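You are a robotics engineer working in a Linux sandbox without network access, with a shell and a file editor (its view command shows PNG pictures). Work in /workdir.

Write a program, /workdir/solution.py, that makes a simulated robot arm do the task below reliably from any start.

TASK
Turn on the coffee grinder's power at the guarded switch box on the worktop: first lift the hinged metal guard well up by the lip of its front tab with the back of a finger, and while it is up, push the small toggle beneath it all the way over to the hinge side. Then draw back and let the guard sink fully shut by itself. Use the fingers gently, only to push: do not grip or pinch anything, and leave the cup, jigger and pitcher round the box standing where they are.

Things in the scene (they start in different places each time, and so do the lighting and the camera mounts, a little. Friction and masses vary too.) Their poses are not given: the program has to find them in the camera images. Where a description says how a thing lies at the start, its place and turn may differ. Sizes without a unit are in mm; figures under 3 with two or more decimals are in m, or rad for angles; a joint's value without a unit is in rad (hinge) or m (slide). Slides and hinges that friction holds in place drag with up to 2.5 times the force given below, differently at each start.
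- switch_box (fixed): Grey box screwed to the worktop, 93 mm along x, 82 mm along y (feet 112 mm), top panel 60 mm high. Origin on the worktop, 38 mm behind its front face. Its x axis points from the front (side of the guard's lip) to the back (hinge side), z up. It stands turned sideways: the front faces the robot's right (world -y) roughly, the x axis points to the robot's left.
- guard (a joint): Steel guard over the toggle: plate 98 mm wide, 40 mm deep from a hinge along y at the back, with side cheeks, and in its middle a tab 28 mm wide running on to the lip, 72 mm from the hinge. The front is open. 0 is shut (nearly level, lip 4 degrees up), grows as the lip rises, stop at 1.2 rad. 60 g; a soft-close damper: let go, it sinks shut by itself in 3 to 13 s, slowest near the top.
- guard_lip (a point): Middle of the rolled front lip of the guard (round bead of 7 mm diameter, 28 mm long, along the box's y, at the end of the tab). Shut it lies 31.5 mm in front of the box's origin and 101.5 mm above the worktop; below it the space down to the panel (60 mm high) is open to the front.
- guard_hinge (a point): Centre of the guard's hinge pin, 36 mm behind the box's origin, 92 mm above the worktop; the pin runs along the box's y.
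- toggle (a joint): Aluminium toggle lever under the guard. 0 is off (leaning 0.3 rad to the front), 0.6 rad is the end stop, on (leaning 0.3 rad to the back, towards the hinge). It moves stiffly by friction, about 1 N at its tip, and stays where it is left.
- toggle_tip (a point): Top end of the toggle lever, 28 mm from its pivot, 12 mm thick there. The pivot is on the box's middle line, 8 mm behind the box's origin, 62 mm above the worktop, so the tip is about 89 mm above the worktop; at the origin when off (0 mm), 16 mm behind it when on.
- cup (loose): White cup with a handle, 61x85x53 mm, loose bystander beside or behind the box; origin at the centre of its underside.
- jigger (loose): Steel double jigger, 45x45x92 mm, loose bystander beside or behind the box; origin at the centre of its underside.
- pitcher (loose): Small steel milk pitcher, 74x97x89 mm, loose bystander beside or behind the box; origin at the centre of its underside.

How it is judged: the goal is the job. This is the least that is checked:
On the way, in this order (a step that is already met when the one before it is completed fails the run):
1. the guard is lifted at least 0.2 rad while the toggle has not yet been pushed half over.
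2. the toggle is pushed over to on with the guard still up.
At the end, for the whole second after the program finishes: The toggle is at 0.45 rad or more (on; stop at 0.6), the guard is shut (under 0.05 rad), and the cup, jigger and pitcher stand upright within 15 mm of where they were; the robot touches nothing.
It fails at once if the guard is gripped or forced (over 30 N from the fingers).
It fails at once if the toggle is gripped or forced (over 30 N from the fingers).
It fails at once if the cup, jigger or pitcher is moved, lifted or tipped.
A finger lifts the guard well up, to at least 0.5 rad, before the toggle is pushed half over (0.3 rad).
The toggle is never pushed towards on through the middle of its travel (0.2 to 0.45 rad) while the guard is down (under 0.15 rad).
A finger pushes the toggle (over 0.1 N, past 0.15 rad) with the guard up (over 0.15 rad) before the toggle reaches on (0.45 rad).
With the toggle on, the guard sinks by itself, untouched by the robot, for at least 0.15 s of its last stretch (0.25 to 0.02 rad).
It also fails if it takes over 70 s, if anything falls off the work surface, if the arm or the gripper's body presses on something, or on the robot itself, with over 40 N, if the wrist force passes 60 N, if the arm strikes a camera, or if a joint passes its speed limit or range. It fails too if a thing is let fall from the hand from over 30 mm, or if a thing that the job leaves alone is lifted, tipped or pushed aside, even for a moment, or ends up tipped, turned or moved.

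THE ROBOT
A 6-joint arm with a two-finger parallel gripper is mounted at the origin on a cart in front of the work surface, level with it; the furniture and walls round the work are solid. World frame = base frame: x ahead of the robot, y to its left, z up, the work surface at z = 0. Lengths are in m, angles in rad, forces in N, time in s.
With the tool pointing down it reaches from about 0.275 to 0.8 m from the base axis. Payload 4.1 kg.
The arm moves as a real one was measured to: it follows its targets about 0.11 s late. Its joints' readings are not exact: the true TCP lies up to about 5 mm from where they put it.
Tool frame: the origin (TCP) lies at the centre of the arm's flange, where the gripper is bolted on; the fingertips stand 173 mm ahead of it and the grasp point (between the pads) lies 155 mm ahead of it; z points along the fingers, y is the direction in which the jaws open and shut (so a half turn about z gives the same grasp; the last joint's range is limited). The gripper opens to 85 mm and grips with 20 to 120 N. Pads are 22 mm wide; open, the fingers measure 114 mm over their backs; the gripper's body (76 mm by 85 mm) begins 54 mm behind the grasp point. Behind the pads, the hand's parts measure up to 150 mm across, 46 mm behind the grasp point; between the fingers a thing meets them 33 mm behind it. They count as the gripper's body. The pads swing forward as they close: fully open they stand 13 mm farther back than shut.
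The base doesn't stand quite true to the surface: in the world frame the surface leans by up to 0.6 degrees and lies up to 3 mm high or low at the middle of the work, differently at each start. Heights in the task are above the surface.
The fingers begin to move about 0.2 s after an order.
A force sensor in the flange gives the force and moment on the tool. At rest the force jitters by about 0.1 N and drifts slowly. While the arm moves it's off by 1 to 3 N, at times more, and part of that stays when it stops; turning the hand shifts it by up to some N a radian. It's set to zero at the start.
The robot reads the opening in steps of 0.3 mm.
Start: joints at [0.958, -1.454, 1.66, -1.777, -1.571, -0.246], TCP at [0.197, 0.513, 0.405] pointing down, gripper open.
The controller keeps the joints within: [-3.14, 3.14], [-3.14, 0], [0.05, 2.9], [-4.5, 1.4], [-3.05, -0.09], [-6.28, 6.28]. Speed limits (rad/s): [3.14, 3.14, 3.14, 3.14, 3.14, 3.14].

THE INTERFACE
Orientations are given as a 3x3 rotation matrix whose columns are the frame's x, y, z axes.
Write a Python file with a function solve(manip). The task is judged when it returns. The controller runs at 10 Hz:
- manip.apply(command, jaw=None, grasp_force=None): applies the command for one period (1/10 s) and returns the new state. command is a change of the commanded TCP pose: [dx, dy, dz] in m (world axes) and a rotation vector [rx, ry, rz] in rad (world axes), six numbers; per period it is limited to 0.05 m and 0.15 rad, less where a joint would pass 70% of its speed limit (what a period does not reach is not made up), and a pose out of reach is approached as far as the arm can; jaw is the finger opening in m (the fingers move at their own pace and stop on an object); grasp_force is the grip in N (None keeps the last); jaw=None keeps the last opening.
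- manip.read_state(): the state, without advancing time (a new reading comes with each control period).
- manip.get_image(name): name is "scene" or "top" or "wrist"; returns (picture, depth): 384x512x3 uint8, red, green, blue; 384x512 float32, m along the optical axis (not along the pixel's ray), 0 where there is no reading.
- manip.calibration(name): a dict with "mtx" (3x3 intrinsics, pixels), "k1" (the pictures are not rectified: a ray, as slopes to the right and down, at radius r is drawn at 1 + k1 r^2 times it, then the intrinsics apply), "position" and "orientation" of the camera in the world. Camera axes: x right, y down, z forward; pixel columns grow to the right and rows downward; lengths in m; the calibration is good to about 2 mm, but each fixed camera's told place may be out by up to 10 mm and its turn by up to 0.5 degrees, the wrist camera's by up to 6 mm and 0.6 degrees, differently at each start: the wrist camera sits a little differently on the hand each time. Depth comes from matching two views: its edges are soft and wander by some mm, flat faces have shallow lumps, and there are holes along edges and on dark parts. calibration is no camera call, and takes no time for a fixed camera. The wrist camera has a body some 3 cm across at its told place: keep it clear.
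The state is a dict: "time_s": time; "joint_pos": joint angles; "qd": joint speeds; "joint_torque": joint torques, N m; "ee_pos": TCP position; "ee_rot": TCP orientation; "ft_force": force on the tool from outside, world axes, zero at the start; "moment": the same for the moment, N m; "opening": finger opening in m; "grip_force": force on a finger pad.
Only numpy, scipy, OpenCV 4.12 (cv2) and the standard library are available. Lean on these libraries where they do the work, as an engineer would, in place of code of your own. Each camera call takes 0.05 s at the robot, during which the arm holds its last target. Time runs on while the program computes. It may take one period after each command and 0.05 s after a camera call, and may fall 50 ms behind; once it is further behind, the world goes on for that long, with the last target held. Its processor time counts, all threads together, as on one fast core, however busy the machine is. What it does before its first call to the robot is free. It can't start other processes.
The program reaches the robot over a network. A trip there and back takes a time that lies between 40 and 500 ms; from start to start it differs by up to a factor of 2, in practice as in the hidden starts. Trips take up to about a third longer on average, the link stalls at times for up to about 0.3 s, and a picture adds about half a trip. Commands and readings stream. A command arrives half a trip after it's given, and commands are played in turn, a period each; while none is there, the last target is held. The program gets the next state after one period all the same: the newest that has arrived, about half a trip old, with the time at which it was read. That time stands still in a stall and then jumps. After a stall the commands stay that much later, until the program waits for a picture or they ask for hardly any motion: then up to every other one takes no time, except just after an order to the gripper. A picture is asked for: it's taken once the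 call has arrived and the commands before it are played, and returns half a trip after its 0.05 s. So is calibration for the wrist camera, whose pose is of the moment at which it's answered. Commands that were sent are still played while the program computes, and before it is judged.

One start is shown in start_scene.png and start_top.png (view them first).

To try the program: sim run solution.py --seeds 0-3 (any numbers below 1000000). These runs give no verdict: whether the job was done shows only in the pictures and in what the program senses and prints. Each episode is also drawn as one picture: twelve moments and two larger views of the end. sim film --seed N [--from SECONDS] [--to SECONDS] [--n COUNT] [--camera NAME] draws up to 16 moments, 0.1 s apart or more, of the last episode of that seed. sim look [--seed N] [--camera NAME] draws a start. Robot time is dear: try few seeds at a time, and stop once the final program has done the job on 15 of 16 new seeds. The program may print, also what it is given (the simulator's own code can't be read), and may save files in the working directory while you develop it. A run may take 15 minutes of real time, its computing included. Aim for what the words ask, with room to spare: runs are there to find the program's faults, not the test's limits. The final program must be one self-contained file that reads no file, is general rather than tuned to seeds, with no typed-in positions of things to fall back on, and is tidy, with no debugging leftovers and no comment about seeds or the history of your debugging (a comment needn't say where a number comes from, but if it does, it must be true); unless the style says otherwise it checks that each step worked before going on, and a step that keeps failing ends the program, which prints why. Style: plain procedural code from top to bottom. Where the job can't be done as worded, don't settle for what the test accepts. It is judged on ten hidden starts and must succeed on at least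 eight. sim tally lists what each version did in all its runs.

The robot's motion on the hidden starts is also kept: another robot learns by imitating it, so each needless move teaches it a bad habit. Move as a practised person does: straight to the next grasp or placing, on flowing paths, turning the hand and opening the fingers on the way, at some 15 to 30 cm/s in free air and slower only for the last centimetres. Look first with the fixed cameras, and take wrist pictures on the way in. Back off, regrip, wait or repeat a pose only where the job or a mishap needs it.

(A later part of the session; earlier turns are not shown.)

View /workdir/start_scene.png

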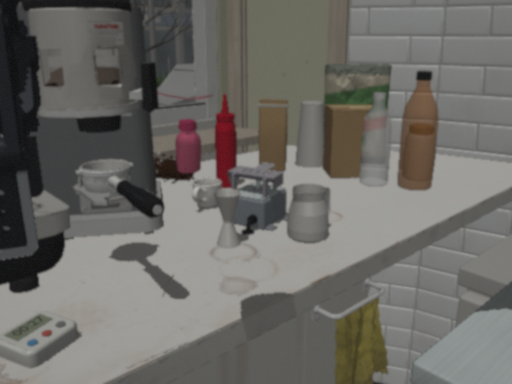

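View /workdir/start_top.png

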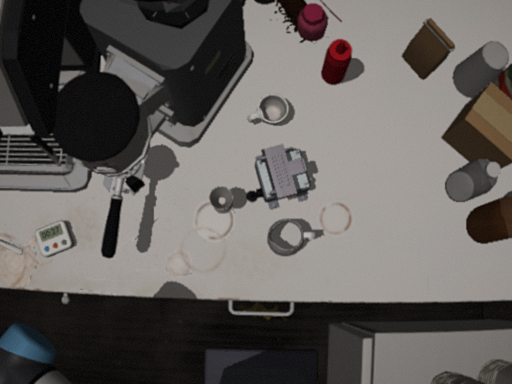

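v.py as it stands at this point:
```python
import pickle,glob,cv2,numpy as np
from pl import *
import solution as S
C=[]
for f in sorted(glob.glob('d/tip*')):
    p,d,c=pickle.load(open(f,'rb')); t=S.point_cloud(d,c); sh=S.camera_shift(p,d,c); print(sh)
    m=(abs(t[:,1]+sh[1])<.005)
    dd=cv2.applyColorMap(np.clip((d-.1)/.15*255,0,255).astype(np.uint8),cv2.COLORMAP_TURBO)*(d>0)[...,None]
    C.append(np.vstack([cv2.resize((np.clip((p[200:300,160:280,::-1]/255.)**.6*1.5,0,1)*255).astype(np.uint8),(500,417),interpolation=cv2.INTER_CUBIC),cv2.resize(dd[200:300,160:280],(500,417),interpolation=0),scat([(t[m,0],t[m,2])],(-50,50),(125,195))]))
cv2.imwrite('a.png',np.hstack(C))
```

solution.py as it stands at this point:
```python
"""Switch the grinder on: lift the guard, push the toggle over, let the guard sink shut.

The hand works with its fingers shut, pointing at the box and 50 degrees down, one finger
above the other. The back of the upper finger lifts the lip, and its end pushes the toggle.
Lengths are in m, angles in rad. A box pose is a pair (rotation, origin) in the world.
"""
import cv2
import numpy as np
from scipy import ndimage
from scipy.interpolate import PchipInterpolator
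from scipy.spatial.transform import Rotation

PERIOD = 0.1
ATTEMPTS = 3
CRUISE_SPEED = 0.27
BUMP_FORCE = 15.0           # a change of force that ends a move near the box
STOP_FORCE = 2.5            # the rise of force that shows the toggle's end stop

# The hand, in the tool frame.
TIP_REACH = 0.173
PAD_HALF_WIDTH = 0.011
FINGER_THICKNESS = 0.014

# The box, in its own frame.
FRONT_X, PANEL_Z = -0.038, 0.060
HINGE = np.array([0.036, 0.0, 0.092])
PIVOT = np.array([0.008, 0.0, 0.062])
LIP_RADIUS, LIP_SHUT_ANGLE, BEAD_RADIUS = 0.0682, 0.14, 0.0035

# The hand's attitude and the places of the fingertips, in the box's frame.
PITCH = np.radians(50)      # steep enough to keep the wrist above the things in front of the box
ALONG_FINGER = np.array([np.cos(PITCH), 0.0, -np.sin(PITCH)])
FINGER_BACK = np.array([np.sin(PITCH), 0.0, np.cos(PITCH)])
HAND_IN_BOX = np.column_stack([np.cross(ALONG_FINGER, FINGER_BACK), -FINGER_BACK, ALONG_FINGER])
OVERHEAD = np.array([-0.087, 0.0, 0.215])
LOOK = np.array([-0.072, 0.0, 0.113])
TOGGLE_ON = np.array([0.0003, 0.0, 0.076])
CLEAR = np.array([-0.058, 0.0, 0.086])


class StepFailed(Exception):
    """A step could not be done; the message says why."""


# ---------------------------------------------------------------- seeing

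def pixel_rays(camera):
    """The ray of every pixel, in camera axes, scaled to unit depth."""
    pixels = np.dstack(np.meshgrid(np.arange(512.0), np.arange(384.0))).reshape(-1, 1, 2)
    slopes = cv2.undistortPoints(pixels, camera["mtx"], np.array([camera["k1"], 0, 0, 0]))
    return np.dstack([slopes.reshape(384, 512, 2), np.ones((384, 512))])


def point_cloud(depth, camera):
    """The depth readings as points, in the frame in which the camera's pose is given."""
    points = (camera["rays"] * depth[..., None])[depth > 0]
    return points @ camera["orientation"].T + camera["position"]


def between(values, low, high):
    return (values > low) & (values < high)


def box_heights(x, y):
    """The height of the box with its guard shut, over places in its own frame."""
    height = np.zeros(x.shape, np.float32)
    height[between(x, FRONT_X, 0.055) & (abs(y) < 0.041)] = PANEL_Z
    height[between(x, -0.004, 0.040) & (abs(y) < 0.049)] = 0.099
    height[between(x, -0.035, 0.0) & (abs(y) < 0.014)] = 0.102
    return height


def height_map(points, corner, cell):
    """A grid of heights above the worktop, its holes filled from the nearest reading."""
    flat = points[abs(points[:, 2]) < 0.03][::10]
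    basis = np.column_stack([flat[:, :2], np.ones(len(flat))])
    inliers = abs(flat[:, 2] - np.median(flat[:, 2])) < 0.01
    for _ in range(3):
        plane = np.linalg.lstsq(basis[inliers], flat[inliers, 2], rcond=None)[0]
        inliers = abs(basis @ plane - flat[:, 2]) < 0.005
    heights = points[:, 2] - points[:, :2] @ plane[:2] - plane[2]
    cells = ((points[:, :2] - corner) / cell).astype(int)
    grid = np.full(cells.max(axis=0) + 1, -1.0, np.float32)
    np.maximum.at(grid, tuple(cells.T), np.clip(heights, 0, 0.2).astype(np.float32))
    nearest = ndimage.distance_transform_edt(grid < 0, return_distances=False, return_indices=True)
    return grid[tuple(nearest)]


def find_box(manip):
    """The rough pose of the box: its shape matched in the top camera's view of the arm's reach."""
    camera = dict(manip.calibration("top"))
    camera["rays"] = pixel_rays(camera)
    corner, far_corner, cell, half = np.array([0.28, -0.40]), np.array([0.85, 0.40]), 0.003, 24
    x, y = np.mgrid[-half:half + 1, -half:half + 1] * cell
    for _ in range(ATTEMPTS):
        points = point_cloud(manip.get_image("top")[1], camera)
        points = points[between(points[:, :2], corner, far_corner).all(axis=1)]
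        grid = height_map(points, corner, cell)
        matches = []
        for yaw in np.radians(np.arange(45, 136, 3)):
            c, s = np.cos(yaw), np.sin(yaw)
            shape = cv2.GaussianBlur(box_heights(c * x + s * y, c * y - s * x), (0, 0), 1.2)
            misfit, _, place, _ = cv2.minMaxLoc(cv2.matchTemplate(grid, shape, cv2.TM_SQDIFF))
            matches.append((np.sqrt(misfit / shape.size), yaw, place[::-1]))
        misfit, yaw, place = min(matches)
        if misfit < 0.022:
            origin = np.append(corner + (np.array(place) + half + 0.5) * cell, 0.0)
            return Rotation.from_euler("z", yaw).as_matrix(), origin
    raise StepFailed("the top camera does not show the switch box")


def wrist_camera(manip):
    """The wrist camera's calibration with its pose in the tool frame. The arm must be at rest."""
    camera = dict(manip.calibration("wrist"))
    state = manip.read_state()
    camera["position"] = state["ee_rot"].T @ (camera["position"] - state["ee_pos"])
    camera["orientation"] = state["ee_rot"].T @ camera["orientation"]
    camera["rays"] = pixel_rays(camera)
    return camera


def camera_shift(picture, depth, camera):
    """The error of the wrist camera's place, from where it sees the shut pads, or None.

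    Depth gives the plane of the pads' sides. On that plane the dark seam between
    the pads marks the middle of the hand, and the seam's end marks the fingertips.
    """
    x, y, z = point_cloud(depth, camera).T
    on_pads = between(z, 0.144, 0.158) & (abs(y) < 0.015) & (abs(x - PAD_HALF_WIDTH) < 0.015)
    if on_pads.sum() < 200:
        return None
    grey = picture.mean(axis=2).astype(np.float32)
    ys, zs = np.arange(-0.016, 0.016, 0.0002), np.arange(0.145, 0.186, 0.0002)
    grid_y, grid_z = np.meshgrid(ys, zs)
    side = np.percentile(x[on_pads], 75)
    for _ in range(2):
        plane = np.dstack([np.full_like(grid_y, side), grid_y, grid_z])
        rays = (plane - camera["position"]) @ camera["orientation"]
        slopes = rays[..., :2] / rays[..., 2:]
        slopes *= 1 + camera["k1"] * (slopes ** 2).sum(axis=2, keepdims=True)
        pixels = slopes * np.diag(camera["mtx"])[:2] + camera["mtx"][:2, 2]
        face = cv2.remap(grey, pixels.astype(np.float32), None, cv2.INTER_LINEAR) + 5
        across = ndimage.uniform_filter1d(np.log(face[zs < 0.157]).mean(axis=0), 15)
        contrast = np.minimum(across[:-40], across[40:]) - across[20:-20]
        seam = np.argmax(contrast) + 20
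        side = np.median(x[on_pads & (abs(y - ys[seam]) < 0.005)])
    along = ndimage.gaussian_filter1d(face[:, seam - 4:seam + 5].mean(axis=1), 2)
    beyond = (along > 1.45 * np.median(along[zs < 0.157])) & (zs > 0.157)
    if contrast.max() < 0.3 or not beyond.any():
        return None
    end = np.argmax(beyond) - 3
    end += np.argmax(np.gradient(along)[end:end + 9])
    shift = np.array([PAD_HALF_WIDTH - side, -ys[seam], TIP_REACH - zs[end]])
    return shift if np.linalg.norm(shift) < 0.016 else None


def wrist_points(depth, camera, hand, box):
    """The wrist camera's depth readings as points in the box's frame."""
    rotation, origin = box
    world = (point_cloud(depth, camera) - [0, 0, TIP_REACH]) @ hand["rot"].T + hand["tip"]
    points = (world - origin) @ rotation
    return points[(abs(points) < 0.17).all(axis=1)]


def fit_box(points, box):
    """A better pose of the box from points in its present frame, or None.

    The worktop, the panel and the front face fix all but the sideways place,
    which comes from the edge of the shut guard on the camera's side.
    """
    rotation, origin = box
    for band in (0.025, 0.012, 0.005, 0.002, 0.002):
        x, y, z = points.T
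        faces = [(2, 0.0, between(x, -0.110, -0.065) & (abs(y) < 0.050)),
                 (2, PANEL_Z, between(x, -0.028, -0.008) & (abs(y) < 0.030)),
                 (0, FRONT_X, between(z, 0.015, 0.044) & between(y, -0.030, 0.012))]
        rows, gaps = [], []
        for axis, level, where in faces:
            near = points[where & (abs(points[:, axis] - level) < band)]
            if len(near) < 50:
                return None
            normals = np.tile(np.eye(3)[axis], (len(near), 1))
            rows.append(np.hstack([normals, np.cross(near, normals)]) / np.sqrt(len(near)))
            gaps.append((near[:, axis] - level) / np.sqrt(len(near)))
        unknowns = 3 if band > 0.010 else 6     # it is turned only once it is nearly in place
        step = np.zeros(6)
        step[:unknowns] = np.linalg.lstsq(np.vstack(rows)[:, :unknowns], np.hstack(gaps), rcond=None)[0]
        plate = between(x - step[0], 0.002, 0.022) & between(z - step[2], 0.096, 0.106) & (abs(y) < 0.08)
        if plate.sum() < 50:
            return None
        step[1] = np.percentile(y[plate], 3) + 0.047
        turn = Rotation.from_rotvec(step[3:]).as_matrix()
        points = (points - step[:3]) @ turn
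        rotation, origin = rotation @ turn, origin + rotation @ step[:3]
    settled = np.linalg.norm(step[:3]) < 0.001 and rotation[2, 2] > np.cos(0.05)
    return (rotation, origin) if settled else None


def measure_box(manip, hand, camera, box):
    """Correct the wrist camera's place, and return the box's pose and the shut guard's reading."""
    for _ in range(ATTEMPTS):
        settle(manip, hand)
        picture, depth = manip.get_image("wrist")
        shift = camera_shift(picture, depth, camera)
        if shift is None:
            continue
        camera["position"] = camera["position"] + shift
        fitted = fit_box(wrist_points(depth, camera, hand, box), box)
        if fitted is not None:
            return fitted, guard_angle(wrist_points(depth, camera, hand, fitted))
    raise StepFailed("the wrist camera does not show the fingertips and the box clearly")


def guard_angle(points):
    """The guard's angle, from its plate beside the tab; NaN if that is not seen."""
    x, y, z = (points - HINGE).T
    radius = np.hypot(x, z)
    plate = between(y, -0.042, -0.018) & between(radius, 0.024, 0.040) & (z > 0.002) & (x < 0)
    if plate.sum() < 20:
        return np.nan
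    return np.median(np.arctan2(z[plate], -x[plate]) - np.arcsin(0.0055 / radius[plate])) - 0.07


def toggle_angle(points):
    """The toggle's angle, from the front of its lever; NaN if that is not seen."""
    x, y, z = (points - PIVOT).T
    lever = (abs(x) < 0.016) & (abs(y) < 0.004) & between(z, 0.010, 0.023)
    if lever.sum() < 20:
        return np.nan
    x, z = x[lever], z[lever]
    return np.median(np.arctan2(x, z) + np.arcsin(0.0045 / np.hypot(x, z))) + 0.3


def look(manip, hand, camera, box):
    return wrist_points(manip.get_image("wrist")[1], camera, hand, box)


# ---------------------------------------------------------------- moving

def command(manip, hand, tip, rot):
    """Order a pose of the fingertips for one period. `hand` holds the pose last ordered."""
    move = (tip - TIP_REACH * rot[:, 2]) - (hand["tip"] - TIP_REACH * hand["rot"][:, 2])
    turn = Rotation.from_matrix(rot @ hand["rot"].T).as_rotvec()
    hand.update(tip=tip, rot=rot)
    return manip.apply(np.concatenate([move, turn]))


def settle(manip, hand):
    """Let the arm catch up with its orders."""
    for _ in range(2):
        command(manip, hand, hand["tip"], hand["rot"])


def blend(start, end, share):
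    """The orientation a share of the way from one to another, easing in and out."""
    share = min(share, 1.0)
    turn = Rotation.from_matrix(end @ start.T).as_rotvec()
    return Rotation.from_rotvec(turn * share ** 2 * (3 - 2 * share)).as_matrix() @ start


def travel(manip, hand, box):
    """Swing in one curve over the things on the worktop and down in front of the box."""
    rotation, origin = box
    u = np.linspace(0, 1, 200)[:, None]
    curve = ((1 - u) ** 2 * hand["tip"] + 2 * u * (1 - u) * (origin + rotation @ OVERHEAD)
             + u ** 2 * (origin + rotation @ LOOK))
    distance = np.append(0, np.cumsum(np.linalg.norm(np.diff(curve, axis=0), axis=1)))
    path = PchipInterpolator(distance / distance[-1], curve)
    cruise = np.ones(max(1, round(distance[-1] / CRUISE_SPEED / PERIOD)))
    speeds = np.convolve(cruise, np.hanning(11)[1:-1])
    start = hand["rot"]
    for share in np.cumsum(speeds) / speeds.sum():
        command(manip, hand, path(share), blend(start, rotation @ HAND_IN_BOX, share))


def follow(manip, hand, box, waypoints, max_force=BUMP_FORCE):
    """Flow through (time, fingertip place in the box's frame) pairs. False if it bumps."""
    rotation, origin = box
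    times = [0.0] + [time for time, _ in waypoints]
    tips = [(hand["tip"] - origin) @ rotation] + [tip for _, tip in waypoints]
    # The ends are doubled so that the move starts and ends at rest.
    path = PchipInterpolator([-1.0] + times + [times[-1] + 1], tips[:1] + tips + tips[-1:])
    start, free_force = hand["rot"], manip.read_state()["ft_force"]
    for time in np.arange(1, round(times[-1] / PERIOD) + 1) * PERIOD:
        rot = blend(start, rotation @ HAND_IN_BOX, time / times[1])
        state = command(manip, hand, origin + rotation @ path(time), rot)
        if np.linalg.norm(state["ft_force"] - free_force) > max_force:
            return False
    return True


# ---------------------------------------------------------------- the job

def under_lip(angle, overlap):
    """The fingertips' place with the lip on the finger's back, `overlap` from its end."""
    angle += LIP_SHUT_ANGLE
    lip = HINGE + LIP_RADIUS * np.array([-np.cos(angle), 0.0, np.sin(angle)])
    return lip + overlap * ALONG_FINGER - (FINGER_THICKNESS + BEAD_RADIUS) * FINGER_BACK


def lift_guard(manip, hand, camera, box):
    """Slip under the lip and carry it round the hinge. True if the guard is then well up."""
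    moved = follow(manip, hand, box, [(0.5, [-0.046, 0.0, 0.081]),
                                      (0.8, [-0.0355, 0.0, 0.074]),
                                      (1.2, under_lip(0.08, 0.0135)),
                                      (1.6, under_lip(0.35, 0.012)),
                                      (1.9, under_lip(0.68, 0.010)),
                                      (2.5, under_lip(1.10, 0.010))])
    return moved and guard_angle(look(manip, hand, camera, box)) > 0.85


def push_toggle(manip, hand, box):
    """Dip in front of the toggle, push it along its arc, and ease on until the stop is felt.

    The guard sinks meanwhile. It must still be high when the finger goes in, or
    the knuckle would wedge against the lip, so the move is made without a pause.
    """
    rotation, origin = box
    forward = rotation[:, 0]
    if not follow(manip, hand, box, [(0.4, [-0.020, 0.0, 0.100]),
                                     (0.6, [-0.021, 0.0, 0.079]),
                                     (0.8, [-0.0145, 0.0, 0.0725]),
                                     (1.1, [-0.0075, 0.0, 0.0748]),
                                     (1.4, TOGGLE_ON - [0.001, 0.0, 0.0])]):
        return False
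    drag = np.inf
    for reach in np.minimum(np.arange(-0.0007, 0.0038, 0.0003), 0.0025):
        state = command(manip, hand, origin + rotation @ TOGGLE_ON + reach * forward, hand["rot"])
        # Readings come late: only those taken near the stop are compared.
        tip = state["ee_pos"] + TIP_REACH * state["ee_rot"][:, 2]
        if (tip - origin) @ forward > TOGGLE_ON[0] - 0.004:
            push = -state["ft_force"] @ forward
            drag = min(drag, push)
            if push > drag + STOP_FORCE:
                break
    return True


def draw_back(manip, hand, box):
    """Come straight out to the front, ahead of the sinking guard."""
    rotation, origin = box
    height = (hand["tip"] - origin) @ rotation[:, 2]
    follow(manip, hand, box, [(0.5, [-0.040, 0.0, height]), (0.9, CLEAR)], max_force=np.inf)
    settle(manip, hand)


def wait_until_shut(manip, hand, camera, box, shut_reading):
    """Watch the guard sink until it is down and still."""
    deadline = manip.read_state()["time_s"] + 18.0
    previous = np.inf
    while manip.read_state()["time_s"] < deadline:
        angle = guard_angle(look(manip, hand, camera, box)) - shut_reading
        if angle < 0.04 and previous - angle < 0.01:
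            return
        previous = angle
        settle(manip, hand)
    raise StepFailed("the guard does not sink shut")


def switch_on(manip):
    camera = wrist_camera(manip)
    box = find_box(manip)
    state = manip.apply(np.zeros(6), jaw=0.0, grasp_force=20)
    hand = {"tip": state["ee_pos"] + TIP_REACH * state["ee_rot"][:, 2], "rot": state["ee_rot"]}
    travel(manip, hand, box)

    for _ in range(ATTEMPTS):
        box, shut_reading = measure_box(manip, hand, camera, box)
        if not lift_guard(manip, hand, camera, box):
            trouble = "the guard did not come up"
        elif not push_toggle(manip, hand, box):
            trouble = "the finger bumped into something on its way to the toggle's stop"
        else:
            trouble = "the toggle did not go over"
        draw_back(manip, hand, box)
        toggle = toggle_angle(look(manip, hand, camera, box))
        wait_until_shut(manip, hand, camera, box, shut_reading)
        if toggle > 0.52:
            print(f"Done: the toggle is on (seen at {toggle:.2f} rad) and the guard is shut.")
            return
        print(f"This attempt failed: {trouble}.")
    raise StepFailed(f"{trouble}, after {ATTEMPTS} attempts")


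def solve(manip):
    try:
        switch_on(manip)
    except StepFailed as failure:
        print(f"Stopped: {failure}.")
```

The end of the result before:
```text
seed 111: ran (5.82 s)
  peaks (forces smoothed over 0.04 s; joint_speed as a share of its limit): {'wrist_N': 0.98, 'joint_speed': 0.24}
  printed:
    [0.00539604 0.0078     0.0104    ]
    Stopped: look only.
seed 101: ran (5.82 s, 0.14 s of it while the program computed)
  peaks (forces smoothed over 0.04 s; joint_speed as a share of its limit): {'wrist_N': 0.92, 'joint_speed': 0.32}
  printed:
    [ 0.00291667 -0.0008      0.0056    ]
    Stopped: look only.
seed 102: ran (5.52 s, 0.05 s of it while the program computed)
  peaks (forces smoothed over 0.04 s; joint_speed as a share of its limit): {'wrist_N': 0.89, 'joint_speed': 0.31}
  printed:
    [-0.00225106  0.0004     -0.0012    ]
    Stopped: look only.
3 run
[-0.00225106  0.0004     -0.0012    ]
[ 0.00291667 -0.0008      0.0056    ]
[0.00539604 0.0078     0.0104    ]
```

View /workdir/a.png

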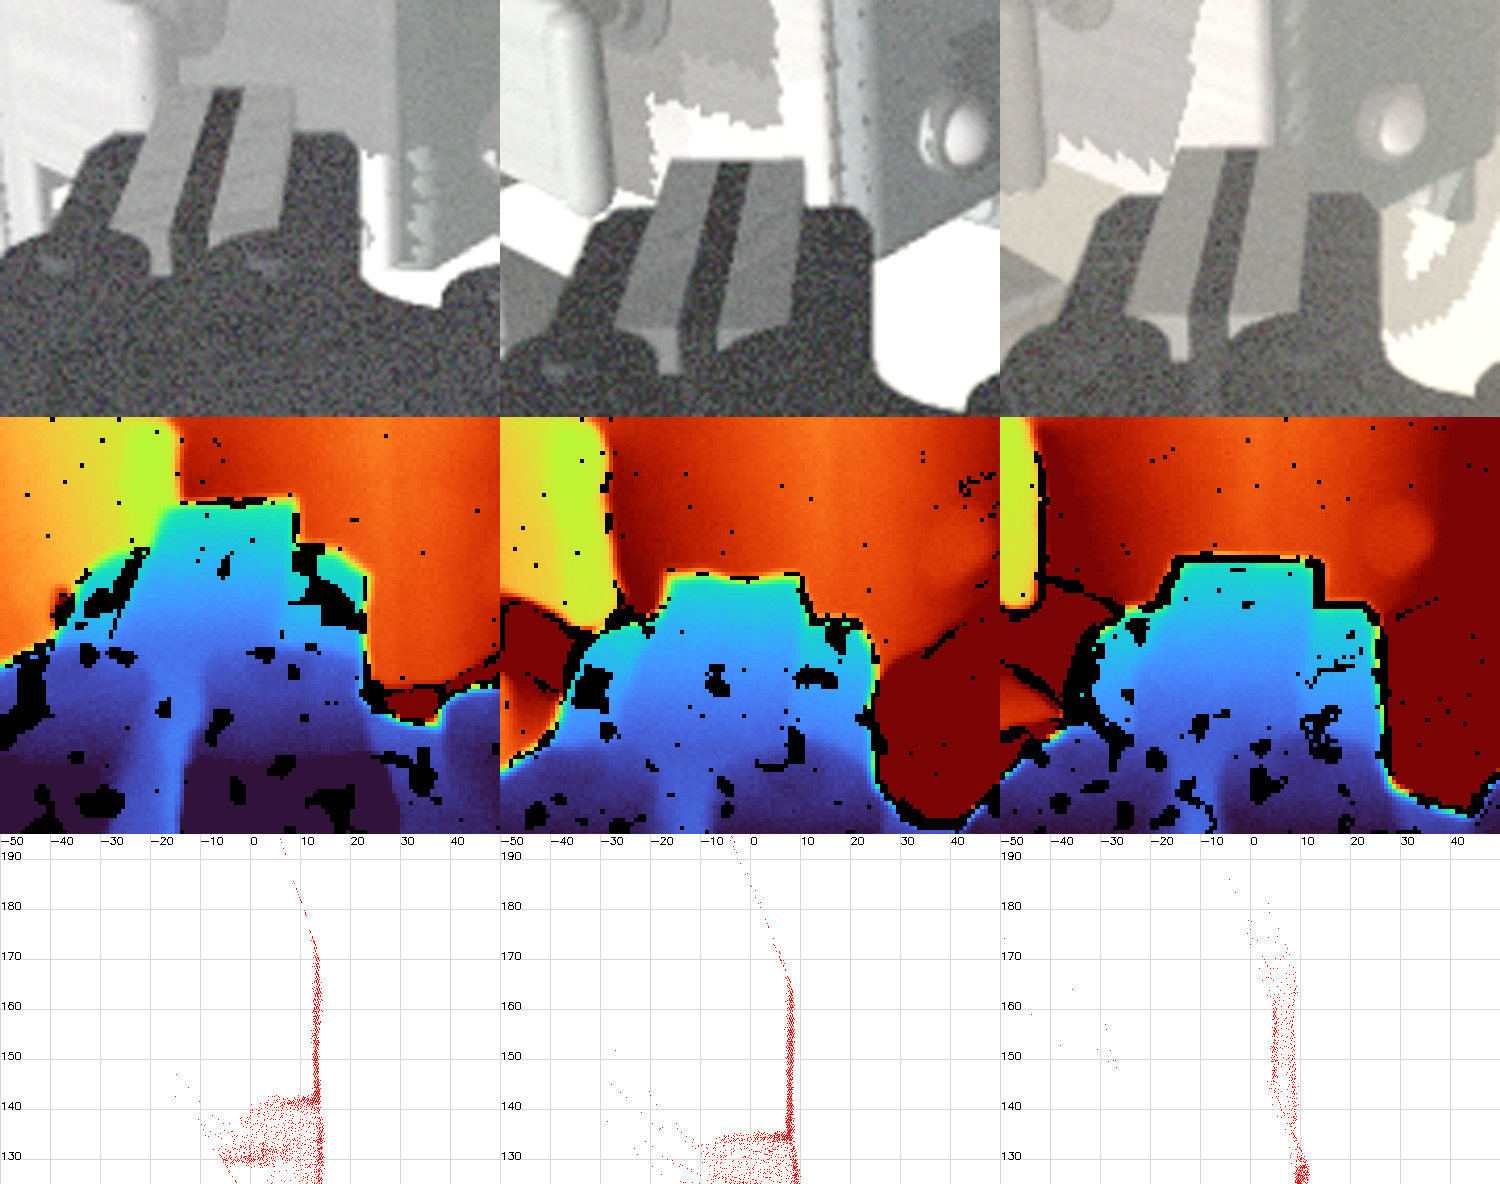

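```bash
cd /workdir; cp solution.py old.py; python3 - <<'E'
s=open('solution.py').read()
a=s.index("def camera_shift");b=s.index("def wrist_points")
s=s[:a]+'''def camera_shift(picture, depth, camera):
    """The error of the wrist camera's place, from where it sees the shut pads, or None.

    Depth gives the plane of the pads' sides and their rough outline. Close to that outline,
    the picture sharpens it: a dark seam runs down the middle and ends at the fingertips.
    """
    x, y, z = point_cloud(depth, camera).T
    fingers = between(z, 0.144, 0.158) & (abs(y) < 0.018) & (abs(x - PAD_HALF_WIDTH) < 0.015)
    if fingers.sum() < 200:
        return None
    pads = abs(x - np.percentile(x[fingers], 80)) < 0.0015
    middle = np.percentile(y[fingers & pads], [5, 95]).mean()
    pads &= abs(y - middle) < 0.005
    side = np.median(x[fingers & pads])
    end = np.percentile(z[pads & between(z, 0.144, 0.190)], 98) + 0.002

    cell = 0.0002
    ys, zs = middle + np.arange(-30, 31) * cell, end + np.arange(-80, 21) * cell
    grid_y, grid_z = np.meshgrid(ys, zs)
    plane = np.dstack([np.full_like(grid_y, side), grid_y, grid_z])
    rays = (plane - camera["position"]) @ camera["orientation"]
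    pixels = cv2.projectPoints(rays.reshape(-1, 3), np.zeros(3), np.zeros(3), camera["mtx"],
                               np.array([camera["k1"], 0, 0, 0]))[0]
    face = cv2.remap(picture.mean(axis=2).astype(np.float32),
                     pixels.reshape(*grid_y.shape, 2).astype(np.float32), None, cv2.INTER_LINEAR)
    across = ndimage.uniform_filter1d(face[zs < end - 0.004].mean(axis=0), 15)
    seam = np.argmin(np.where(abs(ys - middle) < 0.0025, across, np.inf))
    rise = ndimage.gaussian_filter1d(np.log(face[:, seam - 4:seam + 5].mean(axis=1) + 5), 3, order=1)
    tip = np.argmax(np.where(abs(zs - end) < 0.0025, rise, -np.inf))
    shift = np.array([PAD_HALF_WIDTH - side, -ys[seam], TIP_REACH - zs[tip]])
    return shift if np.linalg.norm(shift) < 0.014 else None


'''+s[b:]
open('solution.py','w').write(s)
open('dbg.py','w').write(s.replace("    shift = np.array([PAD","    print('  depth-vs-rgb %.1f %.1f rise %.3f'%((ys[seam]-middle)*1e3,(zs[tip]-end)*1e3,rise[tip]),end=' ')\n    shift = np.array([PAD"))
E
cat > v.py <<'E'
import pickle,glob,numpy as np
import dbg as S, old
np.set_printoptions(precision=1,suppress=True)
L=[pickle.load(open(f,'rb')) for f in sorted(glob.glob('d/tip*'))]
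for f in sorted(glob.glob('d/ex*')):
    for (im,d),cal,s in pickle.load(open(f,'rb'))['shots'][:5]:
        Re=s['ee_rot'];cam=dict(cal,position=Re.T@(cal['position']-s['ee_pos']),orientation=Re.T@cal['orientation']);cam['rays']=S.pixel_rays(cam);L.append((im,d,cam))
for a in L:
    o=old.camera_shift(*a);print(S.camera_shift(*a)*1e3,None if o is None else o*1e3)
E
python3 v.py
```

```text
  depth-vs-rgb -0.2 -1.6 rise 0.080 [-2.3  0.3 -0.6] [-2.3  0.4 -1.2]
  depth-vs-rgb 0.0 -0.8 rise 0.159 [ 2.9 -0.9  6. ] [ 2.9 -0.8  5.6]
  depth-vs-rgb -0.2 -1.8 rise 0.095 [ 2.3 -1.5  4.1] [ 5.4  7.8 10.4]
  depth-vs-rgb 0.0 -0.6 rise 0.155 [ 3.2 -2.7  6.4] [ 3.2 -2.6  6. ]
  depth-vs-rgb -0.2 -2.2 rise 0.152 [ 3.2 -2.5  6.5] [ 3.2 -2.6  6. ]
  depth-vs-rgb 0.0 -1.8 rise 0.094 [ 3.3 -2.6  5.9] [ 3.3 -2.6  5.4]
  depth-vs-rgb 0.0 0.2 rise 0.059 [3.  3.5 3.5] [3.  3.6 3. ]
  depth-vs-rgb 0.0 -0.2 rise 0.079 [3.1 3.6 3.4] [3.1 3.8 2. ]
  depth-vs-rgb -0.2 -1.2 rise 0.092 [3.  3.6 3.9] [3.  3.8 2.2]
  depth-vs-rgb 0.2 -0.8 rise 0.188 [ 4.8 -1.5  2.7] [ 4.8 -1.4  2.4]
  depth-vs-rgb 0.0 -1.0 rise 0.103 [ 4.8 -1.4  2.6] [ 4.8 -1.4  2. ]
  depth-vs-rgb 0.0 -1.0 rise 0.110 [ 4.8 -1.4  2.6] [ 4.8 -1.4  2. ]
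  depth-vs-rgb 0.0 -2.4 rise 0.124 [ 3.4 -2.6  5.5] [ 3.4 -2.6  5.8]
  depth-vs-rgb -2.0 -0.6 rise 0.003 
Traceback (most recent call last):
  File "/workdir/v.py", line 9, in <module>
    o=old.camera_shift(*a);print(S.camera_shift(*a)*1e3,None if o is None else o*1e3)
                                 ~~~~~~~~~~~~~~~~~~^~~~
TypeError: unsupported operand type(s) for *: 'NoneType' and 'float'
```

```bash
cd /workdir; python3 - <<'E'
s=open('solution.py').read()
def rep(a,b):
    global s
    assert a in s,a
    s=s.replace(a,b)
rep("98) + 0.002","98) + 0.001")
rep("abs(zs - end) < 0.0025","abs(zs - end) < 0.003")
rep("return shift if np.linalg.norm(shift) < 0.014 else None","return shift if rise[tip] > 0.02 and np.linalg.norm(shift) < 0.014 else None")
rep("[0.0003, 0.0, 0.076]","[0.0, 0.0, 0.076]")
open('solution.py','w').write(s)
E
cat solution.py hook.txt > dev.py; sim run dev.py --seeds 111,101,102 | grep -v drawn | cut -c1-420
```

```text
seed 111: ran (16.57 s, 0.07 s of it while the program computed)
  peaks (forces smoothed over 0.04 s; joint_speed as a share of its limit): {'wrist_N': 6.88, 'joint_speed': 0.24}
  printed:
    0.2 find_box [629.5 -47.5   0. ] 111
    4.5 camera_shift [ 2.3 -1.5  4.1]
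    4.5 fit_box [627.2 -37.5   2.4] 110.5
    7.2 lift_guard True peak 2.1 -40,77(0.8,0.3|0.0) -37,75(0.5,0.1|0.0) -36,75(0.5,0.4|0.0) -35,76(-0.9,0.2|0.0) -35,79(-0.4,0.2|0.0) -35,82(0.3,-0.9|0.3) -35,86(-0.6,-1.1|0.3) -34,91(-0.4,-0.4|0.4) -33,95(-0.8,0.3|0.5) -31,100(0.4,-0.7|0.5) -29,106(-0.2,-1.3|0.6) -25,113(-0.4,-0.8|0.7) -21,119(0.0,-1.5|0.6) -16,124(-1.7,-0.3|0.7) -11,128(-2.1,-0.1|0.6) -6,131(-1.8,0.9|0.6) -1,134(-0.9,0.5|0.5) 3,136(-0.7,0.4|0.4)
    9.6 push_toggle True
    10.7 draw_back -14.1(0.5,0.3) -11.6(1.4,-0.5) -9.2(1.9,-0.6) -6.9(2.7,0.5) -4.5(2.4,0.2) -2.4(3.0,0.8) -1.3(2.5,0.3) -0.9(2.7,0.9) -0.6(2.7,1.6) -0.3(2.9,1.7) 0.0(2.7,1.9) 0.3(2.7,1.6) 0.6(3.7,1.7) 0.7(4.0,1.9) 0.9(6.3,1.8) 1.0(7.5,2.0) 0.3(1.3,1.3) -3.4(-0.4,0.7) -13.5(-1.3,0.1)
    Done: the toggle is on (seen at 0.62 rad) and the guard is shut.
    4.6:-0.01 7.2:1.03 11.0:0.61 11.4:0.56 11.7:0.50 12.1:0.45 12.4:0.39 12.8:0.34 13.1:0.29 13.5:0.24 13.8:0.17 14.2:0.11 14.5:0.03 14.9:-0.02 15.2:-0.02
seed 101: ran (17.12 s, 0.07 s of it while the program computed)
  peaks (forces smoothed over 0.04 s; joint_speed as a share of its limit): {'wrist_N': 16.68, 'joint_speed': 0.32}
  printed:
    0.3 find_box [554.5 -44.5   0. ] 66
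    4.4 camera_shift [ 2.9 -0.9  6. ]
    4.4 fit_box [555.7 -42.7  -3. ] 67.8
    7.2 lift_guard True peak 2.5 -43,79(-0.3,-0.6|0.0) -39,76(0.2,0.6|0.0) -36,75(0.0,-0.7|0.0) -36,75(-0.7,-1.3|0.0) -35,77(0.3,-1.0|0.0) -35,80(0.1,-1.4|0.3) -35,84(0.1,-1.3|0.3) -35,88(-0.6,-0.8|0.3) -34,92(-0.0,-1.4|0.4) -32,97(-0.9,-1.0|0.6) -31,102(-0.6,-2.2|0.5) -27,108(0.2,-2.1|0.6) -24,114(-0.4,-2.3|0.7) -19,121(-0.5,-1.6|0.6) -14,125(-2.0,-0.1|0.7) -9,129(-1.4,-0.0|0.6) -4,132(-0.7,-0.5|0.6) 1,135(-1.0,0.0|
    9.6 push_toggle True
    10.7 draw_back -12.6(-0.1,-1.7) -10.4(3.7,-1.3) -8.2(3.6,0.7) -5.9(3.5,1.6) -3.3(4.8,0.4) -1.8(5.3,0.1) -1.3(4.8,0.4) -1.3(4.8,0.4) -1.3(4.8,0.4) -0.5(4.6,0.8) -0.4(4.5,0.9) -0.2(4.4,0.6) 0.1(6.1,1.6) 0.2(8.6,2.5) 0.4(10.1,2.8) 0.5(12.8,3.7) 0.7(14.7,4.8) 0.2(9.9,3.3) -2.6(-0.7,-0.9) -9.5(-0.5,-1.3)
    Done: the toggle is on (seen at 0.57 rad) and the guard is shut.
    4.4:-0.01 7.2:1.04 11.2:0.66 11.6:0.59 12.0:0.53 12.4:0.46 12.8:0.40 13.3:0.34 13.7:0.29 14.1:0.23 14.5:0.15 14.9:0.06 15.4:-0.00 15.8:-0.01
seed 102: ran (16.29 s, 0.05 s of it while the program computed)
  peaks (forces smoothed over 0.04 s; joint_speed as a share of its limit): {'wrist_N': 13.0, 'joint_speed': 0.31}
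  printed:
    0.2 find_box [587.5 -26.5   0. ] 57
    4.1 camera_shift [-2.3  0.3 -0.6]
    4.1 fit_box [576.7 -32.1  -3.8] 58.5
    6.8 lift_guard True peak 2.9 -41,77(0.6,-0.4|0.0) -38,75(0.4,-0.4|0.0) -36,75(0.5,-0.5|0.0) -35,76(0.6,-0.9|0.0) -35,79(0.6,-0.1|0.0) -35,82(-0.1,-1.0|0.3) -35,86(-0.5,-1.0|0.3) -35,90(0.1,-0.7|0.4) -33,94(-0.1,-1.4|0.6) -31,99(-1.0,-0.8|0.6) -29,104(-0.8,-2.0|0.5) -26,111(0.1,-2.8|0.6) -21,118(-0.2,-2.0|0.6) -17,123(-1.7,-0.6|0.7) -12,127(-2.3,-0.8|0.7) -7,130(-1.9,0.1|0.6) -2,133(-2.5,0.1|0.5) 2,135(-0.8,-0.5|0
    8.9 push_toggle True
    10.1 draw_back -14.2(1.2,0.1) -11.5(1.1,-0.0) -9.3(5.1,0.3) -7.1(5.8,2.5) -4.5(5.1,2.8) -2.4(6.9,2.3) -1.4(6.6,2.1) -1.0(7.0,2.2) -0.7(6.6,2.7) -0.3(6.4,2.6) -0.1(8.9,3.5) 0.1(11.4,4.7) 0.2(13.5,5.6) -0.8(2.6,1.7) -4.8(1.0,-0.7) -14.0(0.6,0.9)
    Done: the toggle is on (seen at 0.61 rad) and the guard is shut.
    4.1:-0.01 6.8:1.04 10.3:0.65 10.7:0.60 11.1:0.55 11.4:0.50 11.7:0.44 12.2:0.38 12.5:0.33 12.9:0.29 13.2:0.23 13.6:0.15 13.9:0.08 14.3:0.01 14.6:-0.01 15.0:-0.01
3 run
```

```bash
cd /workdir; sim run solution.py --seeds 200-207 | grep -v -e drawn -e printed | sed 's/peaks.*limit)://' | paste - - - 
```

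```text
seed 200: ran (17.16 s)	   {'wrist_N': 6.67, 'joint_speed': 0.29}	    Done: the toggle is on (seen at 0.60 rad) and the guard is shut.
seed 201: ran (18.49 s)	   {'wrist_N': 6.52, 'joint_speed': 0.27}	    Done: the toggle is on (seen at 0.66 rad) and the guard is shut.
seed 202: ran (16.51 s, 0.12 s of it while the program computed)	   {'wrist_N': 9.43, 'joint_speed': 0.31}	    Done: the toggle is on (seen at 0.63 rad) and the guard is shut.
seed 203: ran (16.51 s, 0.15 s of it while the program computed)	   {'wrist_N': 12.04, 'joint_speed': 0.34}	    Done: the toggle is on (seen at 0.63 rad) and the guard is shut.
seed 204: ran (16.87 s)	   {'wrist_N': 10.89, 'joint_speed': 0.35}	    Done: the toggle is on (seen at 0.61 rad) and the guard is shut.
seed 205: ran (17.14 s)	   {'wrist_N': 9.88, 'joint_speed': 0.32}	    Done: the toggle is on (seen at 0.61 rad) and the guard is shut.
seed 206: ran (19.24 s, 0.05 s of it while the program computed)	   {'wrist_N': 10.73, 'joint_speed': 0.31}	    Done: the toggle is on (seen at 0.58 rad) and the guard is shut.
seed 207: ran (17.13 s)	   {'wrist_N': 10.39, 'joint_speed': 0.27}	    Done: the toggle is on (seen at 0.61 rad) and the guard is shut.
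8 run
```

```bash
cd /workdir; sim run solution.py --seeds 208-215 | grep -v -e drawn -e printed | sed 's/peaks.*limit)://'; sim tally | tail -1; cat > v.py <<'E'
import cv2,glob,numpy as np,os
W=[]
for s in range(200,216):
    f=max(glob.glob('pics/film_*_%d.png'%s),key=os.path.getmtime);im=cv2.imread(f)
    W.append(np.hstack([im[775:1040,90:380],im[775:1040,800:1100]]))
cv2.imwrite('a.png',np.vstack([np.hstack(W[i:i+3]+[W[0]*0]*(3-len(W[i:i+3]))) for i in range(0,16,3)]))
E
python3 v.py; sed -n 1,45p solution.py; sed -n '/-- the job/,$p' solution.py
```

View /workdir/a.png

```text
seed 208: ran (19.44 s)
   {'wrist_N': 8.77, 'joint_speed': 0.27}
    Done: the toggle is on (seen at 0.64 rad) and the guard is shut.
seed 209: ran (19.42 s)
   {'wrist_N': 10.3, 'joint_speed': 0.33}
    Done: the toggle is on (seen at 0.64 rad) and the guard is shut.
seed 210: ran (16.4 s)
   {'wrist_N': 7.13, 'joint_speed': 0.25}
    Done: the toggle is on (seen at 0.62 rad) and the guard is shut.
seed 211: ran (16.22 s, 0.07 s of it while the program computed)
   {'wrist_N': 10.8, 'joint_speed': 0.28}
    Done: the toggle is on (seen at 0.61 rad) and the guard is shut.
seed 212: ran (17.97 s)
   {'wrist_N': 6.83, 'joint_speed': 0.29}
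    Done: the toggle is on (seen at 0.63 rad) and the guard is shut.
seed 213: ran (16.01 s)
   {'wrist_N': 7.88, 'joint_speed': 0.29}
    Done: the toggle is on (seen at 0.60 rad) and the guard is shut.
seed 214: ran (16.29 s)
   {'wrist_N': 8.8, 'joint_speed': 0.25}
    Done: the toggle is on (seen at 0.66 rad) and the guard is shut.
seed 215: ran (16.05 s)
   {'wrist_N': 7.82, 'joint_speed': 0.27}
    Done: the toggle is on (seen at 0.63 rad) and the guard is shut.
8 run
version 16, solution.py as it stands: 16 runs, on seeds 200-215; peak wrist force 12 N, highest fall 0 mm, largest shift of a thing to be left alone 0 mm
"""Switch the grinder on: lift the guard, push the toggle over, let the guard sink shut.

The hand works with its fingers shut, pointing at the box and 50 degrees down, one finger
above the other. The back of the upper finger lifts the lip, and its end pushes the toggle.
Lengths are in m, angles in rad. A box pose is a pair (rotation, origin) in the world.
"""
import cv2
import numpy as np
from scipy import ndimage
from scipy.interpolate import PchipInterpolator
from scipy.spatial.transform import Rotation

PERIOD = 0.1
ATTEMPTS = 3
CRUISE_SPEED = 0.27
BUMP_FORCE = 15.0           # a change of force that ends a move near the box
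STOP_FORCE = 2.5            # the rise of force that shows the toggle's end stop

# The hand, in the tool frame.
TIP_REACH = 0.173
PAD_HALF_WIDTH = 0.011
FINGER_THICKNESS = 0.014

# The box, in its own frame.
FRONT_X, PANEL_Z = -0.038, 0.060
HINGE = np.array([0.036, 0.0, 0.092])
PIVOT = np.array([0.008, 0.0, 0.062])
LIP_RADIUS, LIP_SHUT_ANGLE, BEAD_RADIUS = 0.0682, 0.14, 0.0035

# The hand's attitude and the places of the fingertips, in the box's frame.
PITCH = np.radians(50)      # steep enough to keep the wrist above the things in front of the box
ALONG_FINGER = np.array([np.cos(PITCH), 0.0, -np.sin(PITCH)])
FINGER_BACK = np.array([np.sin(PITCH), 0.0, np.cos(PITCH)])
HAND_IN_BOX = np.column_stack([np.cross(ALONG_FINGER, FINGER_BACK), -FINGER_BACK, ALONG_FINGER])
OVERHEAD = np.array([-0.087, 0.0, 0.215])
LOOK = np.array([-0.072, 0.0, 0.113])
TOGGLE_ON = np.array([0.0, 0.0, 0.076])
CLEAR = np.array([-0.058, 0.0, 0.086])


class StepFailed(Exception):
    """A step could not be done; the message says why."""


# ---------------------------------------------------------------- seeing
# ---------------------------------------------------------------- the job

def under_lip(angle, overlap):
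    """The fingertips' place with the lip on the finger's back, `overlap` from its end."""
    angle += LIP_SHUT_ANGLE
    lip = HINGE + LIP_RADIUS * np.array([-np.cos(angle), 0.0, np.sin(angle)])
    return lip + overlap * ALONG_FINGER - (FINGER_THICKNESS + BEAD_RADIUS) * FINGER_BACK


def lift_guard(manip, hand, camera, box):
    """Slip under the lip and carry it round the hinge. True if the guard is then well up."""
    moved = follow(manip, hand, box, [(0.5, [-0.046, 0.0, 0.081]),
                                      (0.8, [-0.0355, 0.0, 0.074]),
                                      (1.2, under_lip(0.08, 0.0135)),
                                      (1.6, under_lip(0.35, 0.012)),
                                      (1.9, under_lip(0.68, 0.010)),
                                      (2.5, under_lip(1.10, 0.010))])
    return moved and guard_angle(look(manip, hand, camera, box)) > 0.85


def push_toggle(manip, hand, box):
    """Dip in front of the toggle, push it along its arc, and ease on until the stop is felt.

    The guard sinks meanwhile. It must still be high when the finger goes in, or
    the knuckle would wedge against the lip, so the move is made without a pause.
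    """
    rotation, origin = box
    forward = rotation[:, 0]
    if not follow(manip, hand, box, [(0.4, [-0.020, 0.0, 0.100]),
                                     (0.6, [-0.021, 0.0, 0.079]),
                                     (0.8, [-0.0145, 0.0, 0.0725]),
                                     (1.1, [-0.0075, 0.0, 0.0748]),
                                     (1.4, TOGGLE_ON - [0.001, 0.0, 0.0])]):
        return False
    drag = np.inf
    for reach in np.minimum(np.arange(-0.0007, 0.0038, 0.0003), 0.0025):
        state = command(manip, hand, origin + rotation @ TOGGLE_ON + reach * forward, hand["rot"])
        # Readings come late: only those taken near the stop are compared.
        tip = state["ee_pos"] + TIP_REACH * state["ee_rot"][:, 2]
        if (tip - origin) @ forward > TOGGLE_ON[0] - 0.004:
            push = -state["ft_force"] @ forward
            drag = min(drag, push)
            if push > drag + STOP_FORCE:
                break
    return True


def draw_back(manip, hand, box):
    """Come straight out to the front, ahead of the sinking guard."""
    rotation, origin = box
    height = (hand["tip"] - origin) @ rotation[:, 2]
    follow(manip, hand, box, [(0.5, [-0.040, 0.0, height]), (0.9, CLEAR)], max_force=np.inf)
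    settle(manip, hand)


def wait_until_shut(manip, hand, camera, box, shut_reading):
    """Watch the guard sink until it is down and still."""
    deadline = manip.read_state()["time_s"] + 18.0
    previous = np.inf
    while manip.read_state()["time_s"] < deadline:
        angle = guard_angle(look(manip, hand, camera, box)) - shut_reading
        if angle < 0.04 and previous - angle < 0.01:
            return
        previous = angle
        settle(manip, hand)
    raise StepFailed("the guard does not sink shut")


def switch_on(manip):
    camera = wrist_camera(manip)
    box = find_box(manip)
    state = manip.apply(np.zeros(6), jaw=0.0, grasp_force=20)
    hand = {"tip": state["ee_pos"] + TIP_REACH * state["ee_rot"][:, 2], "rot": state["ee_rot"]}
    travel(manip, hand, box)

    for _ in range(ATTEMPTS):
        box, shut_reading = measure_box(manip, hand, camera, box)
        if not lift_guard(manip, hand, camera, box):
            trouble = "the guard did not come up"
        elif not push_toggle(manip, hand, box):
            trouble = "the finger bumped into something on its way to the toggle's stop"
        else:
            trouble = "the toggle did not go over"
        draw_back(manip, hand, box)
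        toggle = toggle_angle(look(manip, hand, camera, box))
        wait_until_shut(manip, hand, camera, box, shut_reading)
        if toggle > 0.52:
            print(f"Done: the toggle is on (seen at {toggle:.2f} rad) and the guard is shut.")
            return
        print(f"This attempt failed: {trouble}.")
    raise StepFailed(f"{trouble}, after {ATTEMPTS} attempts")


def solve(manip):
    try:
        switch_on(manip)
    except StepFailed as failure:
        print(f"Stopped: {failure}.")
```

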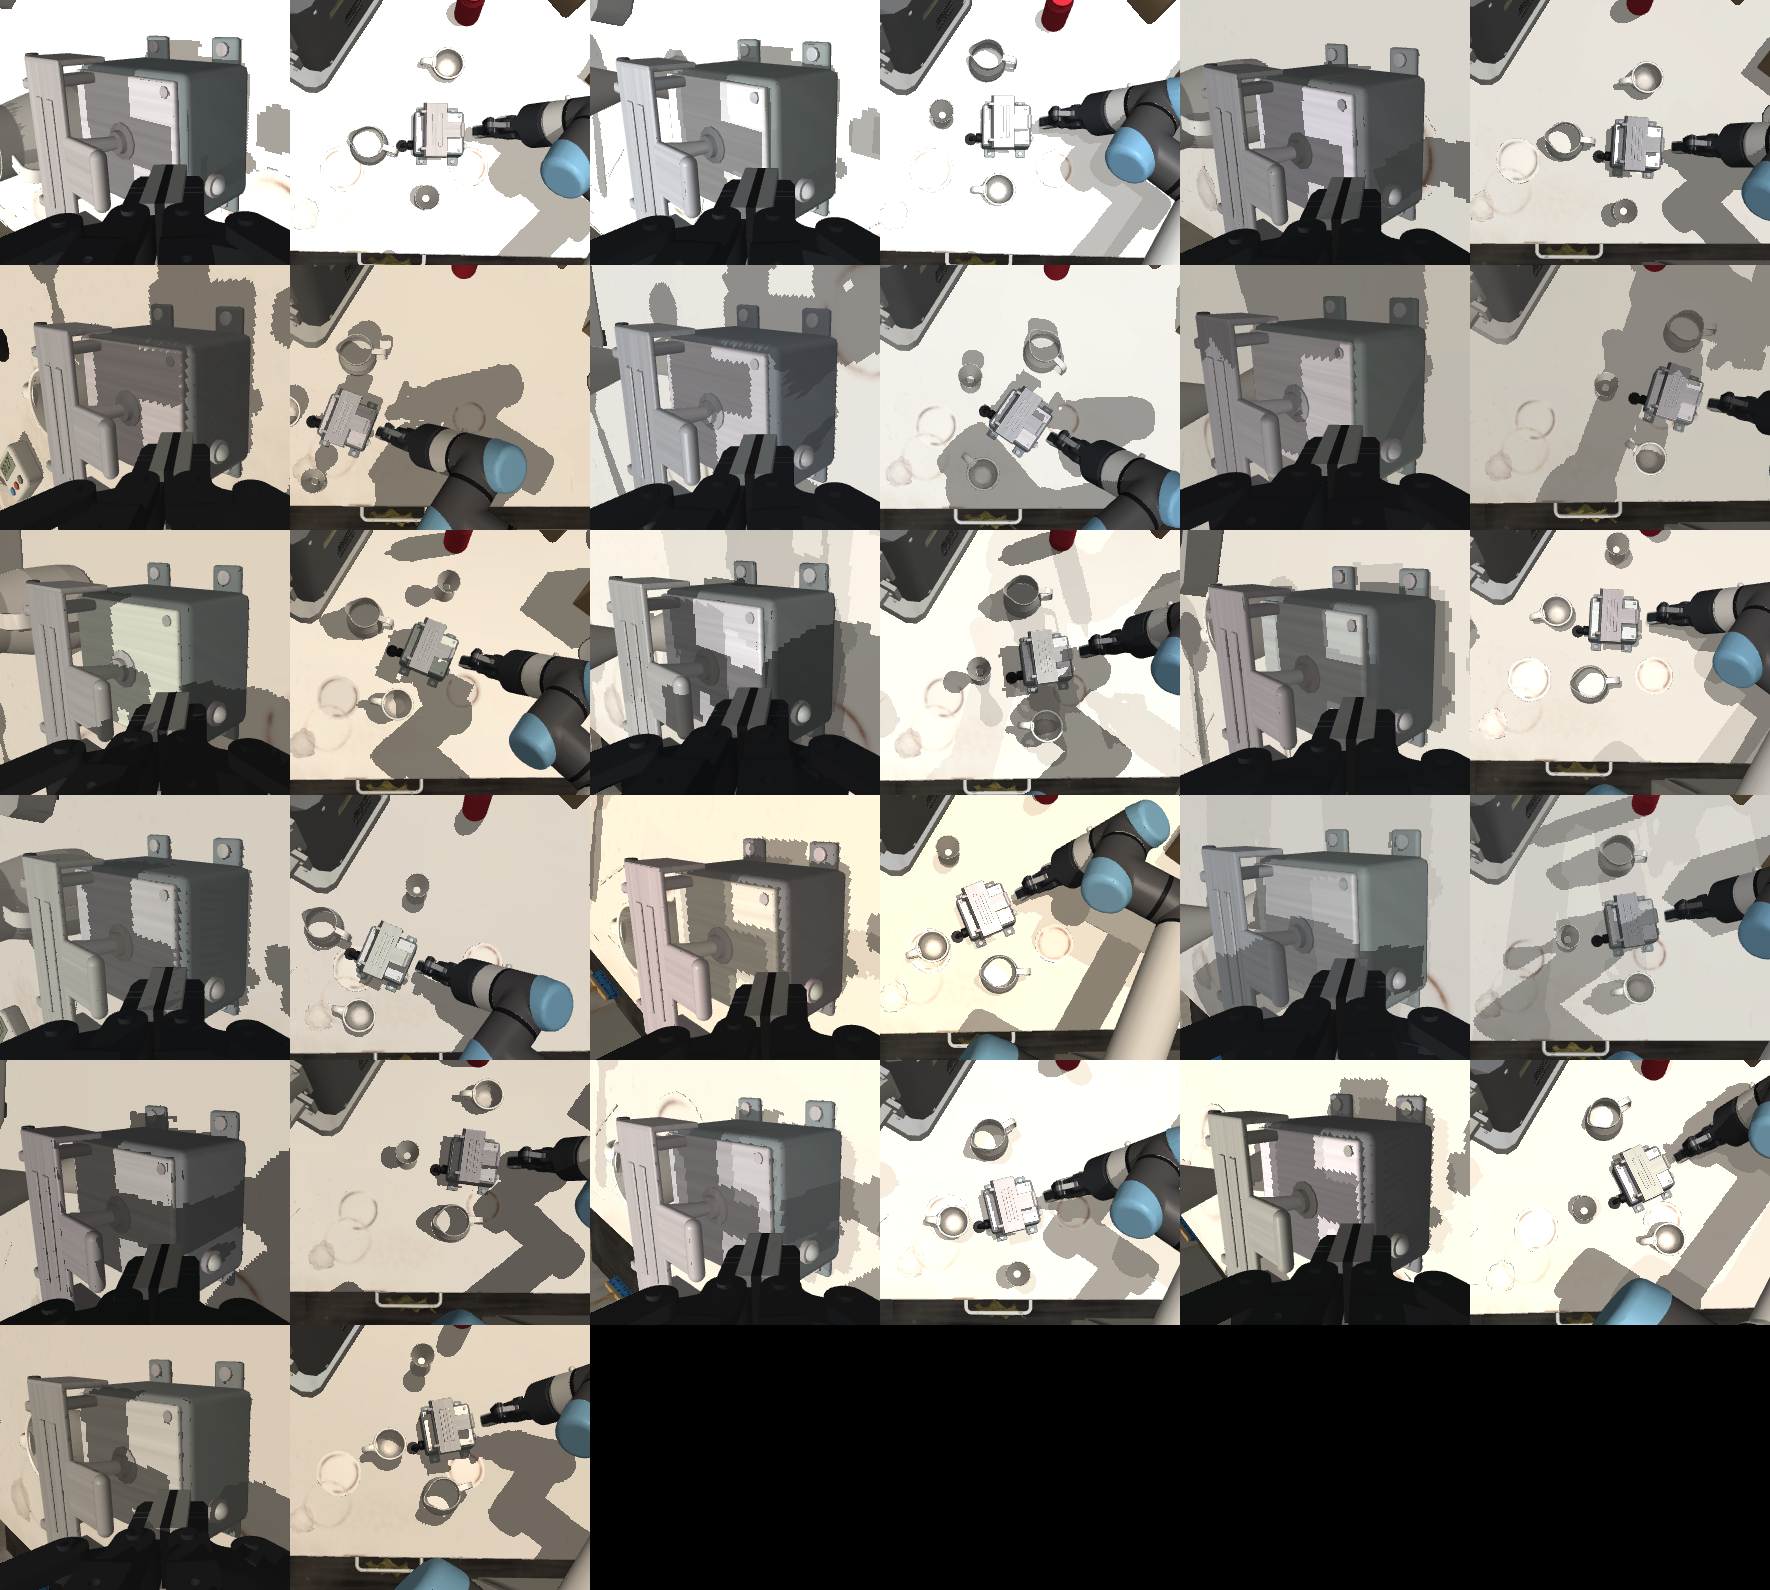

